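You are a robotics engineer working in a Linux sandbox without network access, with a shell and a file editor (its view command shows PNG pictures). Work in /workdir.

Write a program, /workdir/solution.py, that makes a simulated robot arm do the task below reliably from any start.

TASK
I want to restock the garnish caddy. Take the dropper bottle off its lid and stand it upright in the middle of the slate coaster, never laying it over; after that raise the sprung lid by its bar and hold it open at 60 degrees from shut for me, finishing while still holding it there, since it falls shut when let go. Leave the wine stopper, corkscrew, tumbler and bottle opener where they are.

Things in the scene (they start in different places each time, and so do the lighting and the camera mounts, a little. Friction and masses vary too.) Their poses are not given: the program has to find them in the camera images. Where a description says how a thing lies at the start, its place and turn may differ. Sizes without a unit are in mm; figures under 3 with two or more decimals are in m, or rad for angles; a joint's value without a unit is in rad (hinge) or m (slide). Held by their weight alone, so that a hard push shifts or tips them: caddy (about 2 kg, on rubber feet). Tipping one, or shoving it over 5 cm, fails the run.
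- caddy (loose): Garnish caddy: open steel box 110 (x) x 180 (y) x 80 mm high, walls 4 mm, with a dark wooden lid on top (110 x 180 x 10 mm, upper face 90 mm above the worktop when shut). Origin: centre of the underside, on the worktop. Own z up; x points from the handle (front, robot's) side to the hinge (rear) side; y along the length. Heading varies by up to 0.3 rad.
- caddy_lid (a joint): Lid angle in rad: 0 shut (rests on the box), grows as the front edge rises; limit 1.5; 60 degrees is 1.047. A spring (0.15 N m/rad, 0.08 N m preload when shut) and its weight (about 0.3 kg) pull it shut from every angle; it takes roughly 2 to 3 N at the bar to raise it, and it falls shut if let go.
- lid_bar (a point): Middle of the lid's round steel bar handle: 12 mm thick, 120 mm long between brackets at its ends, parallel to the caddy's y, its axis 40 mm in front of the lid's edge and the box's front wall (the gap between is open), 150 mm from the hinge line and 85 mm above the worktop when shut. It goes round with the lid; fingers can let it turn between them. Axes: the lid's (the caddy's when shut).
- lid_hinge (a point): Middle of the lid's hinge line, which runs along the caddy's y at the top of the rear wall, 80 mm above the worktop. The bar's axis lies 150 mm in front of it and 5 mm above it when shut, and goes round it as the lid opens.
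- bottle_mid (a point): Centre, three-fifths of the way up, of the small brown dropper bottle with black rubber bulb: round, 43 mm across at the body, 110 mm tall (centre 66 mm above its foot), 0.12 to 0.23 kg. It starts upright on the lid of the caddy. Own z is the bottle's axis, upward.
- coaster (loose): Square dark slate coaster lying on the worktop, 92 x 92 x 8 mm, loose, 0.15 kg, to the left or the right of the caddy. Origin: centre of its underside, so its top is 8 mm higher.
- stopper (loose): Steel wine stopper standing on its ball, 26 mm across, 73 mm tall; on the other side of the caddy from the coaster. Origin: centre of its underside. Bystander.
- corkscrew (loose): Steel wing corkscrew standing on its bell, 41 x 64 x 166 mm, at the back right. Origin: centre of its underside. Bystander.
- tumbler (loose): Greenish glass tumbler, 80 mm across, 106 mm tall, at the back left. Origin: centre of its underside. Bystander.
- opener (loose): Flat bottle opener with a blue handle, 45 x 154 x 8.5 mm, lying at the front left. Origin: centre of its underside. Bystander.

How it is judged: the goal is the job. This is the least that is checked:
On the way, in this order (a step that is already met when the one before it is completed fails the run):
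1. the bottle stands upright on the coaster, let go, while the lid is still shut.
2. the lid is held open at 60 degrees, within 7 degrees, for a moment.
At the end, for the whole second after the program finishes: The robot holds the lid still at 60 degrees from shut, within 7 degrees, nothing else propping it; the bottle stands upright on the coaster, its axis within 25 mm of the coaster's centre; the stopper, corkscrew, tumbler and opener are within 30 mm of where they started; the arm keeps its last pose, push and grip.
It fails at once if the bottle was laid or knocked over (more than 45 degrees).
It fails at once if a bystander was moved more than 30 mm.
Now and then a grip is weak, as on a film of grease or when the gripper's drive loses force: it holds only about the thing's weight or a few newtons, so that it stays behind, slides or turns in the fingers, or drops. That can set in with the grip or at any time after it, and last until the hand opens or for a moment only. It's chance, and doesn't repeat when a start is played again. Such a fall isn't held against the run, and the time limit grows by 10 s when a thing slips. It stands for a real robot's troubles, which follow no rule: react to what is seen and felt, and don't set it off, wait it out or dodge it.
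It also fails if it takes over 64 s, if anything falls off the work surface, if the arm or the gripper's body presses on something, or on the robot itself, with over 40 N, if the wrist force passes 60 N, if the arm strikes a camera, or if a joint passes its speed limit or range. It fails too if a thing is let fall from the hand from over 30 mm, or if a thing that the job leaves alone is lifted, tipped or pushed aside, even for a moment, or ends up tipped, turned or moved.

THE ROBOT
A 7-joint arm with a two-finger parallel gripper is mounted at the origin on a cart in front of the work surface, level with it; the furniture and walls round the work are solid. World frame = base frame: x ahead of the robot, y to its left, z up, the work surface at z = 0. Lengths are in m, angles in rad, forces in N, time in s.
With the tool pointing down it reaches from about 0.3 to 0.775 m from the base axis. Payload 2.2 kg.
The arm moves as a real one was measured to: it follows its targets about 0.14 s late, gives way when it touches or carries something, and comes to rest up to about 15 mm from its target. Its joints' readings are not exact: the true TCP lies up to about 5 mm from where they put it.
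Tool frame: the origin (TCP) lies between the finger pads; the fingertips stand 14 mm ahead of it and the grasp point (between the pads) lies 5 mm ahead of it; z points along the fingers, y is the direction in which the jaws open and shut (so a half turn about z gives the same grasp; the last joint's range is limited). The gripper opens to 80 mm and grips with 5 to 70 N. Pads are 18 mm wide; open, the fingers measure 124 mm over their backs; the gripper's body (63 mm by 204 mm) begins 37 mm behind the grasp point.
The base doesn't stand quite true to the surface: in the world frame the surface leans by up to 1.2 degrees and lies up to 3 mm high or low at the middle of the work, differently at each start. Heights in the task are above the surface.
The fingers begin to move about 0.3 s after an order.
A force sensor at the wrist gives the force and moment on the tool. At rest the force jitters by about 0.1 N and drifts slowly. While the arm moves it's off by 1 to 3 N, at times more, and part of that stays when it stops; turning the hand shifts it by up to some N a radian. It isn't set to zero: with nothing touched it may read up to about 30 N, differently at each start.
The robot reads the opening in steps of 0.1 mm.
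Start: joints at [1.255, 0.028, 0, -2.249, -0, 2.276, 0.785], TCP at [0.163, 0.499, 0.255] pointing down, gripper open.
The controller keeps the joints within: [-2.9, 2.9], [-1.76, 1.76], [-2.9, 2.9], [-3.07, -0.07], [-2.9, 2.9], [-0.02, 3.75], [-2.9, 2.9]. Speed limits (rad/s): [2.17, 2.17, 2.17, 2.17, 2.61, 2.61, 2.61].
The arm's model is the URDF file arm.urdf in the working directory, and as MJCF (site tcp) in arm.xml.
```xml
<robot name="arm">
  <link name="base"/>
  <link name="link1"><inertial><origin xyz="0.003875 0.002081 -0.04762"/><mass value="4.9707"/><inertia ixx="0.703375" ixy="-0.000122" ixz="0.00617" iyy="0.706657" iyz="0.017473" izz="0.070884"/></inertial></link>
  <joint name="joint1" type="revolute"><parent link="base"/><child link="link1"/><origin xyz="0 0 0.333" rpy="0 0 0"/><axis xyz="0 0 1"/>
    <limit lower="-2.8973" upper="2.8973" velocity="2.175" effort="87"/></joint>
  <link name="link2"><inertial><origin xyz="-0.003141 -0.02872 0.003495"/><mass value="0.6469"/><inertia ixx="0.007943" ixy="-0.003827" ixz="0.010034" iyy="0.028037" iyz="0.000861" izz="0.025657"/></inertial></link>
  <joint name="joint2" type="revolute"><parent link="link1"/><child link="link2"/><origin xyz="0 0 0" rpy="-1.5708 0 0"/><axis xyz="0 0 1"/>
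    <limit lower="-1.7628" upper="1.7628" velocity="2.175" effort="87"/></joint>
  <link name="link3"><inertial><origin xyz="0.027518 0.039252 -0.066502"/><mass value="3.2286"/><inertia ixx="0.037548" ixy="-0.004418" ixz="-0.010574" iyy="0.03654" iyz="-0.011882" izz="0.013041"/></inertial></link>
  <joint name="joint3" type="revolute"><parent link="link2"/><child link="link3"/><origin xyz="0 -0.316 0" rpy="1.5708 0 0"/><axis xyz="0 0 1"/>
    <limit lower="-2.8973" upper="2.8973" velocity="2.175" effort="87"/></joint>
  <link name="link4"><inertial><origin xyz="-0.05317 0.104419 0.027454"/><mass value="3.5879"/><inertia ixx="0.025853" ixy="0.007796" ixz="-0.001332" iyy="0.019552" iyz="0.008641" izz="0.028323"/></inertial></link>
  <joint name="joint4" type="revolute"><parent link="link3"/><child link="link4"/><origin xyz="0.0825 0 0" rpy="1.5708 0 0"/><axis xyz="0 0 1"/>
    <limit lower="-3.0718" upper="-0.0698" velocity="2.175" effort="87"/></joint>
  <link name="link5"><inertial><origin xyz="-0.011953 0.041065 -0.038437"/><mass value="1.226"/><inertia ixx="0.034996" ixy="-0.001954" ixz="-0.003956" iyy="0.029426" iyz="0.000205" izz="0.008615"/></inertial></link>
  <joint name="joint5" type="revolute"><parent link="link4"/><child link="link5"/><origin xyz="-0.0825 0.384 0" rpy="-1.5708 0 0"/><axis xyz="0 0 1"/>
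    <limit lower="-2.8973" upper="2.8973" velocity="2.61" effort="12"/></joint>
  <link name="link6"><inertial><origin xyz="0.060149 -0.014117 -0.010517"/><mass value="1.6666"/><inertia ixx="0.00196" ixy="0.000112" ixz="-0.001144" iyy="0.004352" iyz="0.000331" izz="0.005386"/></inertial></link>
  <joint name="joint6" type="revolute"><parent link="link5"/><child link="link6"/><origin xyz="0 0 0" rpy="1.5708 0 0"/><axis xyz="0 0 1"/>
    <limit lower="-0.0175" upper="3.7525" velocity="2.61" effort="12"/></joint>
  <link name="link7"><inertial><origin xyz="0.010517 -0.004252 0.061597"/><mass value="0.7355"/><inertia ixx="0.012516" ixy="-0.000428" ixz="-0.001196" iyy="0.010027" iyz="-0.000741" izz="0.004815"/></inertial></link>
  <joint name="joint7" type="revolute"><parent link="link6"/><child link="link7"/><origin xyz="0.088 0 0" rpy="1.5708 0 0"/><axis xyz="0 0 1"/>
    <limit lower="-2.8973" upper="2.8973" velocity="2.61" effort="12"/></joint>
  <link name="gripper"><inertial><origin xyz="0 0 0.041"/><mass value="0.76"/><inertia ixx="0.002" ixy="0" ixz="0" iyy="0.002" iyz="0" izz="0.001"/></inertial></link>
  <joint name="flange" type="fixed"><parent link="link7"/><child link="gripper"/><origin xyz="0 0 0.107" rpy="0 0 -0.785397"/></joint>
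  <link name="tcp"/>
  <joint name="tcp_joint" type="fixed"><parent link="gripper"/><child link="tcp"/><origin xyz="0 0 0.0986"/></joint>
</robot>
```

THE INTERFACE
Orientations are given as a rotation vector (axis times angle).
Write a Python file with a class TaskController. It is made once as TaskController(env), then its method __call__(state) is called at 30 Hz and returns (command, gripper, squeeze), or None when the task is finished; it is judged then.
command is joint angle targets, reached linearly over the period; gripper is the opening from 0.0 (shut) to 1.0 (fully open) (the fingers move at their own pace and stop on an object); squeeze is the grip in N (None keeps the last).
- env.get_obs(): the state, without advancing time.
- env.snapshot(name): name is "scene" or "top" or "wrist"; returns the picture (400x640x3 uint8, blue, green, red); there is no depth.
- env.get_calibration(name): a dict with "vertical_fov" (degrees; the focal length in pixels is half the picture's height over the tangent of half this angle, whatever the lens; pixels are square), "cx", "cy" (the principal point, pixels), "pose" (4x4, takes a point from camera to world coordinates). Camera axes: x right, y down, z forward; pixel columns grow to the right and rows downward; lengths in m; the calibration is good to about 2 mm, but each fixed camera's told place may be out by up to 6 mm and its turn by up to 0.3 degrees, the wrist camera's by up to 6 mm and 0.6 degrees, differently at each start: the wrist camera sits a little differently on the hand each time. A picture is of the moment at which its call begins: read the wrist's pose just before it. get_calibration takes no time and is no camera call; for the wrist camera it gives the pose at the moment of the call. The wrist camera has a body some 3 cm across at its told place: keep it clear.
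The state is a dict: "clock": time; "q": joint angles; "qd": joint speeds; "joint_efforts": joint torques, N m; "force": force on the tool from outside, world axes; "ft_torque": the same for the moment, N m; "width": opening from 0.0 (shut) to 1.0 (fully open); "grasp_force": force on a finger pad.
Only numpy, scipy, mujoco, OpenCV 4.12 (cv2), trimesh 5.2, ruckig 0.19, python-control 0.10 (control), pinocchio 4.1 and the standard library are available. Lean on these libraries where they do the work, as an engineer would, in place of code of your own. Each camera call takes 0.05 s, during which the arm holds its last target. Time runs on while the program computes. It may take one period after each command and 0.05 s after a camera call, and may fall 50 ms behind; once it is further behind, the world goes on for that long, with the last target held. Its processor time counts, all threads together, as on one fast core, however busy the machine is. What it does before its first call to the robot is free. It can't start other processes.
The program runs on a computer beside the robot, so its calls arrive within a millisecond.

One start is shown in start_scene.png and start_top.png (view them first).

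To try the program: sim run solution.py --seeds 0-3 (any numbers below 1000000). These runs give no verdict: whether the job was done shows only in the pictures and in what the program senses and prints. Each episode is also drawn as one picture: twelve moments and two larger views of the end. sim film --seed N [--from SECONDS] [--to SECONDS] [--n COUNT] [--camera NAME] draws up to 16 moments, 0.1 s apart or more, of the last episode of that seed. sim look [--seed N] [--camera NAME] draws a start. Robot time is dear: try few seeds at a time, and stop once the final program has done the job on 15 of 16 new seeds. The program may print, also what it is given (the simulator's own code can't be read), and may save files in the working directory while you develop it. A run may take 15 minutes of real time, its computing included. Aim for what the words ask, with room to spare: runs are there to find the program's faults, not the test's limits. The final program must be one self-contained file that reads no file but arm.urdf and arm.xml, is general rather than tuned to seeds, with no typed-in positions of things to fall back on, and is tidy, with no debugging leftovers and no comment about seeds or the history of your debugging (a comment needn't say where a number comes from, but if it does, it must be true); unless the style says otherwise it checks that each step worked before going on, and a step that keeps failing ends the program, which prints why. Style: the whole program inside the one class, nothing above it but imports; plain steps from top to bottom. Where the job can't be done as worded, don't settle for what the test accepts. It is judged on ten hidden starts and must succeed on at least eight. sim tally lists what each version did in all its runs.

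View /workdir/start_scene.png

View /workdir/start_top.png

```bash
cd /workdir; ls -la; cat arm.xml; sim --help; nproc
```

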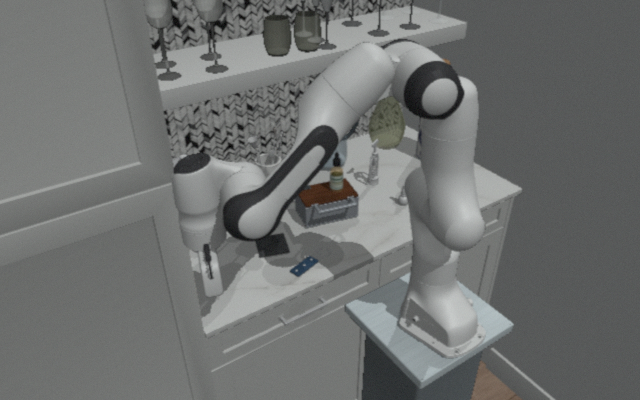

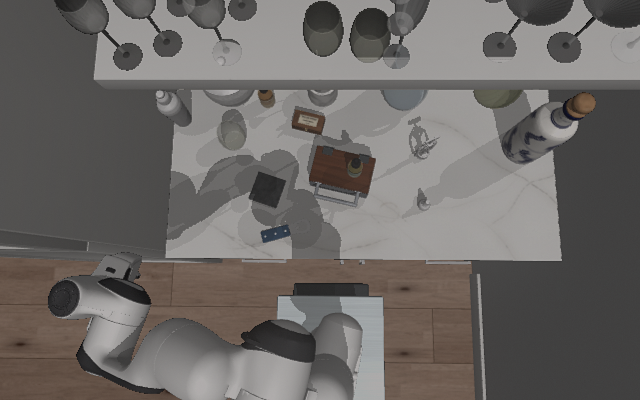

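```text
total 684
drwxr-xr-x  3 agent agent   4096 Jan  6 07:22 .
drwxr-xr-x 23 root  root    4096 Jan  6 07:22 ..
-rw-r--r--  1 agent agent   3571 Jan  1  1970 arm.urdf
-rw-r--r--  1 agent agent   2537 Jan  1  1970 arm.xml
drwxr-xr-x  2 agent agent   4096 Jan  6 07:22 pics
-rw-r--r--  1 agent agent 388162 Jan  1  1970 start_scene.png
-rw-r--r--  1 agent agent 288968 Jan  1  1970 start_top.png
<mujoco model="arm">
  <compiler angle="radian" eulerseq="XYZ"/>
  <worldbody>
    <body name="link1" pos="0 0 0.333" euler="0 0 0">
      <joint name="joint1" axis="0 0 1" range="-2.8973 2.8973" armature="0.22"/>
      <inertial pos="0.003875 0.002081 -0.04762" mass="4.9707" fullinertia="0.703375 0.706657 0.070884 -0.000122 0.00617 0.017473"/>
      <body name="link2" pos="0 0 0" euler="-1.5708 0 0">
        <joint name="joint2" axis="0 0 1" range="-1.7628 1.7628" armature="0.194"/>
        <inertial pos="-0.003141 -0.02872 0.003495" mass="0.6469" fullinertia="0.007943 0.028037 0.025657 -0.003827 0.010034 0.000861"/>
        <body name="link3" pos="0 -0.316 0" euler="1.5708 0 0">
          <joint name="joint3" axis="0 0 1" range="-2.8973 2.8973" armature="0.172"/>
          <inertial pos="0.027518 0.039252 -0.066502" mass="3.2286" fullinertia="0.037548 0.03654 0.013041 -0.004418 -0.010574 -0.011882"/>
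          <body name="link4" pos="0.0825 0 0" euler="1.5708 0 0">
            <joint name="joint4" axis="0 0 1" range="-3.0718 -0.0698" armature="0.162"/>
            <inertial pos="-0.05317 0.104419 0.027454" mass="3.5879" fullinertia="0.025853 0.019552 0.028323 0.007796 -0.001332 0.008641"/>
            <body name="link5" pos="-0.0825 0.384 0" euler="-1.5708 0 0">
              <joint name="joint5" axis="0 0 1" range="-2.8973 2.8973" armature="0.018"/>
              <inertial pos="-0.011953 0.041065 -0.038437" mass="1.226" fullinertia="0.034996 0.029426 0.008615 -0.001954 -0.003956 0.000205"/>
              <body name="link6" pos="0 0 0" euler="1.5708 0 0">
                <joint name="joint6" axis="0 0 1" range="-0.0175 3.7525" armature="0.047"/>
                <inertial pos="0.060149 -0.014117 -0.010517" mass="1.6666" fullinertia="0.00196 0.004352 0.005386 0.000112 -0.001144 0.000331"/>
                <body name="link7" pos="0.088 0 0" euler="1.5708 0 0">
                  <joint name="joint7" axis="0 0 1" range="-2.8973 2.8973" armature="0.038"/>
                  <inertial pos="0.010517 -0.004252 0.061597" mass="0.7355" fullinertia="0.012516 0.010027 0.004815 -0.000428 -0.001196 -0.000741"/>
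                  <body name="gripper" pos="0 0 0.107" euler="0 0 -0.785397">
                    <inertial pos="0 0 0.041" mass="0.76" diaginertia="0.002 0.002 0.001"/>
                    <site name="tcp" pos="0 0 0.0986"/>
                  </body>
                </body>
              </body>
            </body>
          </body>
        </body>
      </body>
    </body>
  </worldbody>
</mujoco>usage: sim [-h] {run,look,film,tally} ...

positional arguments:
  {run,look,film,tally}

options:
  -h, --help            show this help message and exit
4
```

```bash
cd /workdir; sim run --help; sim look --help; sim film --help; ls pics; for s in 1 2 3 4 5 6; do sim look --seed $s --camera top; done; sim look --seed 1 --camera wrist; ls pics
```

```text
usage: sim run [-h] [--seeds SEEDS] [--film] program

positional arguments:
  program

options:
  -h, --help     show this help message and exit
  --seeds SEEDS
  --film
usage: sim look [-h] [--seed SEED] [--camera CAMERA]

options:
  -h, --help       show this help message and exit
  --seed SEED
  --camera CAMERA
usage: sim film [-h] [--seed SEED] [--from START] [--to STOP] [--n N]
                [--camera CAMERA]

options:
  -h, --help       show this help message and exit
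  --seed SEED
  --from START
  --to STOP
  --n N
  --camera CAMERA
picture: /workdir/pics/look_1.png
picture: /workdir/pics/look_2.png
picture: /workdir/pics/look_3.png
picture: /workdir/pics/look_4.png
picture: /workdir/pics/look_5.png
picture: /workdir/pics/look_6.png
picture: /workdir/pics/look_7.png
look_1.png
look_2.png
look_3.png
look_4.png
look_5.png
look_6.png
look_7.png
```

```bash
cd /workdir; python3 -c "
import cv2,numpy as np
im=[cv2.imread(f'pics/look_{i}.png') for i in range(1,8)]
print([i.shape for i in im])
c=[cv2.resize(i[70:280,150:570],None,fx=2,fy=2,interpolation=cv2.INTER_CUBIC) for i in im[:6]]
cv2.imwrite('m.png',np.vstack([np.hstack(c[i:i+2]) for i in (0,2,4)]))
"
```

View /workdir/m.png

View /workdir/pics/look_7.png

```text
[(400, 640, 3), (400, 640, 3), (400, 640, 3), (400, 640, 3), (400, 640, 3), (400, 640, 3), (400, 640, 3)]
```

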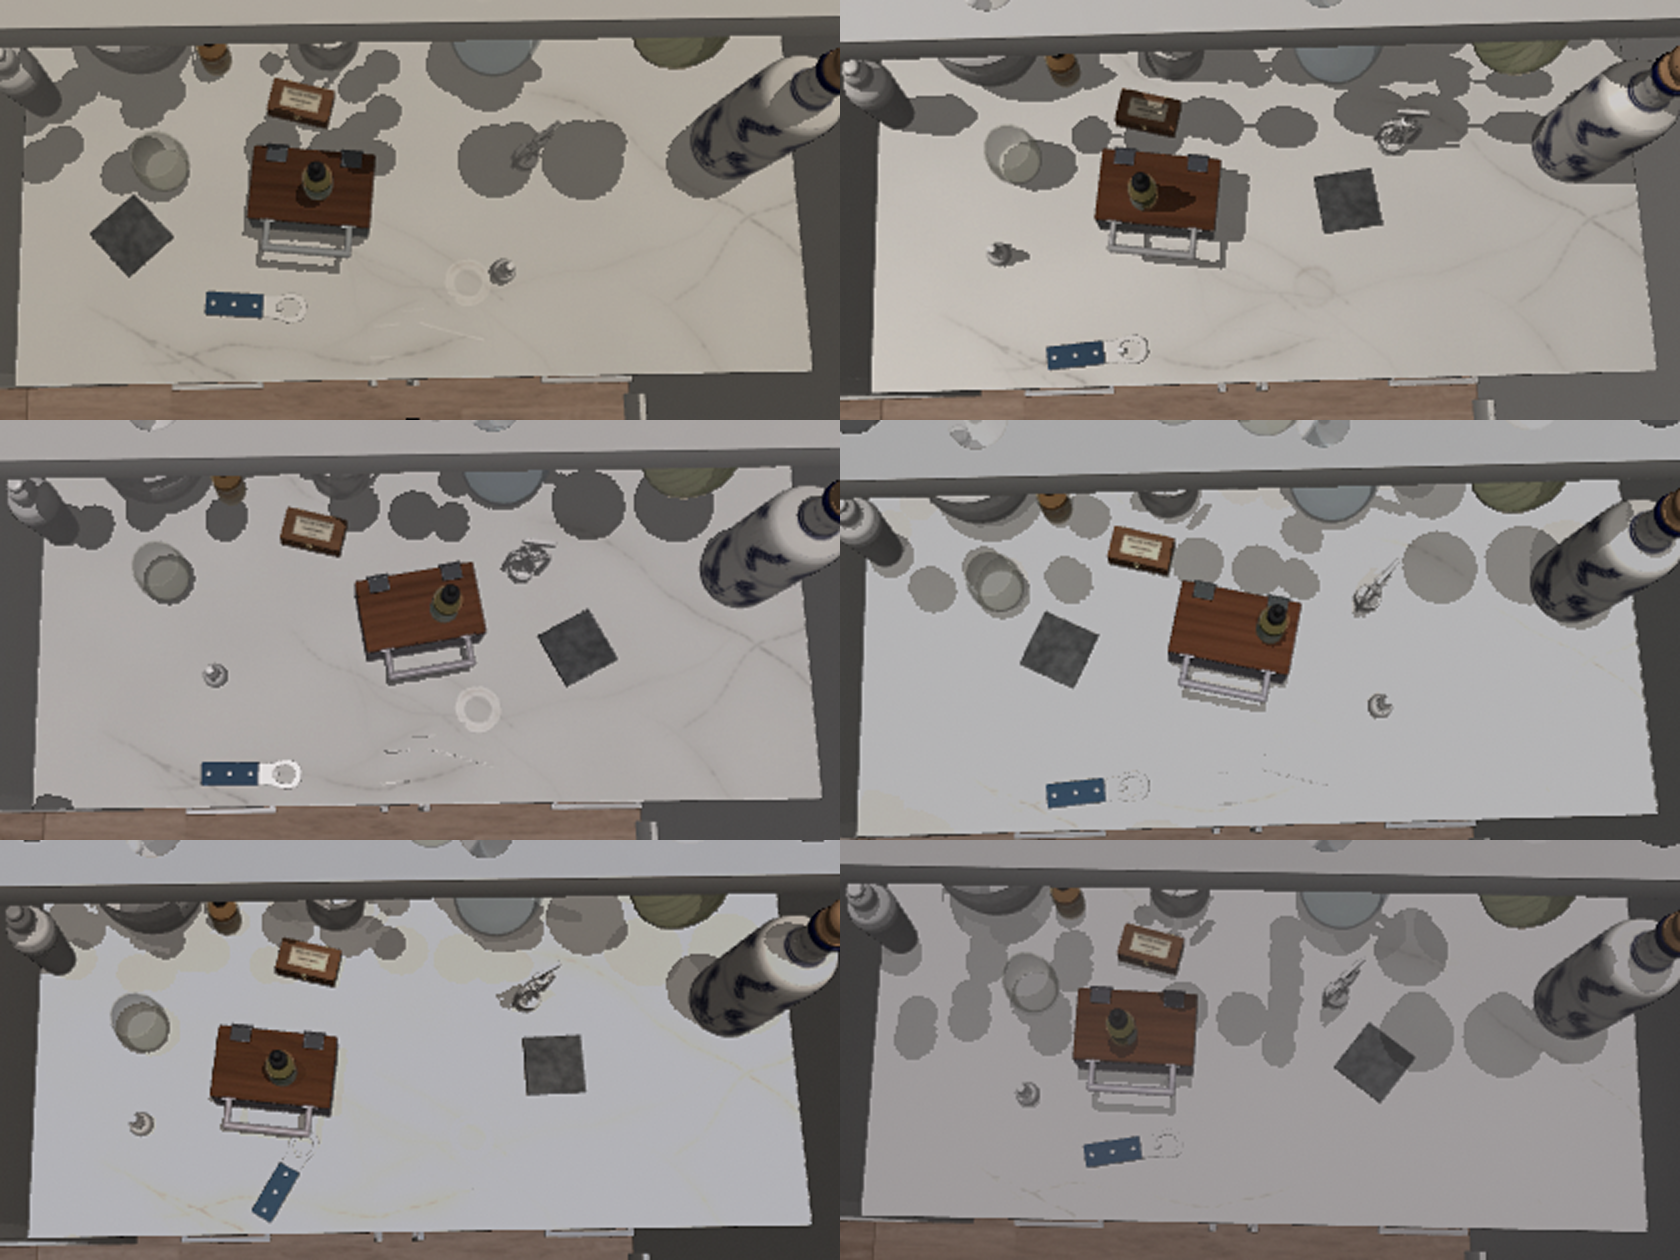

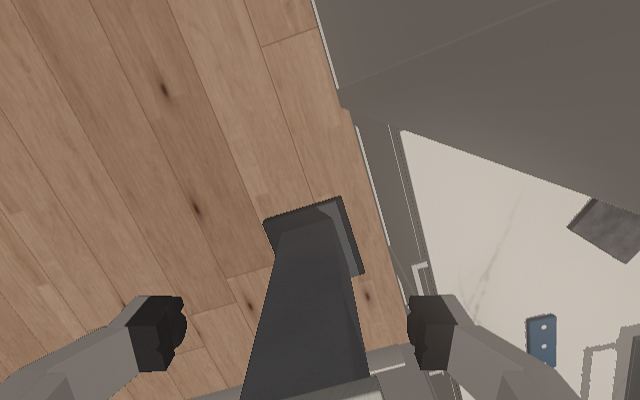

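```bash
cd /workdir; mkdir -p dev data; cat > dev/probe0.py <<'E'
import numpy as np, cv2, pickle, time, os
class TaskController:
    def __init__(s, env):
        s.env=env
    def __call__(s, st):
        np.set_printoptions(precision=4,suppress=True)
        print(st)
        d={'st':st}
        for n in ('top','scene','wrist'):
            c=s.env.get_calibration(n); print(n,c); d[n]=(s.env.snapshot(n),c)
        pickle.dump(d,open('data/p0_%d.pkl'%len(os.listdir('data')),'wb'))
        return None
E
sim run dev/probe0.py --seeds 1; ls data pics
```

```text
seed 1: ran (1.45 s)
  peaks (forces smoothed over 0.04 s; joint_speed as a share of its limit): {'wrist_N': 0.04, 'joint_speed': 0.0}
  printed:
    {'clock': 0.0, 'q': array([ 1.2549,  0.0282, -0.0009, -2.2482,  0.    ,  2.2762,  0.7854]), 'qd': array([-0.0033, -0.0004,  0.0041,  0.0026,  0.0021,  0.0026,  0.0016]), 'joint_efforts': array([ -0.3567, -29.1346,  -0.2515,  20.9874,   0.4907,   2.3088,
            -0.0341]), 'force': array([ 0.6738, -4.3551, -1.9678]), 'ft_torque': array([-0.0469,  0.0097, -0.0487]), 'grasp_force': 0.0, 'width': 1.0003478260869565}
    top {'vertical_fov': 46.92760977565181, 'cx': 323.3488869839853, 'cy': 191.36646166999347, 'pose': array([[-0.019 , -0.9908,  0.1342,  0.2735],
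           [-0.9998,  0.0181, -0.0078,  0.022 ],
           [ 0.0053, -0.1343, -0.9909,  1.4079],
           [ 0.    ,  0.    ,  0.    ,  1.    ]])}
    scene {'vertical_fov': 41.082881526114946, 'cx': 323.07392823988806, 'cy': 203.23497466020942, 'pose': array([[-0.5448, -0.472 ,  0.6931, -0.6434],
           [-0.8385,  0.3017, -0.4537,  0.7737],
           [ 0.005 , -0.8284, -0.5602,  1.0233],
           [ 0.    ,  0.    ,  0.    ,  1.    ]])}
    wrist {'vertical_fov': 66.23074440581513, 'cx': 319.4799222020754, 'cy': 200.94455181209986, 'pose': array([[ 0.9504, -0.2938, -0.1024,  0.19  ],
           [-0.3112, -0.8976, -0.3123,  0.564 ],
           [-0.0002,  0.3286, -0.9445,  0.3343],
           [ 0.    ,  0.    ,  0.    ,  1.    ]])}
1 run
data:
p0_0.pkl

pics:
look_1.png
look_2.png
look_3.png
look_4.png
look_5.png
look_6.png
look_7.png
```

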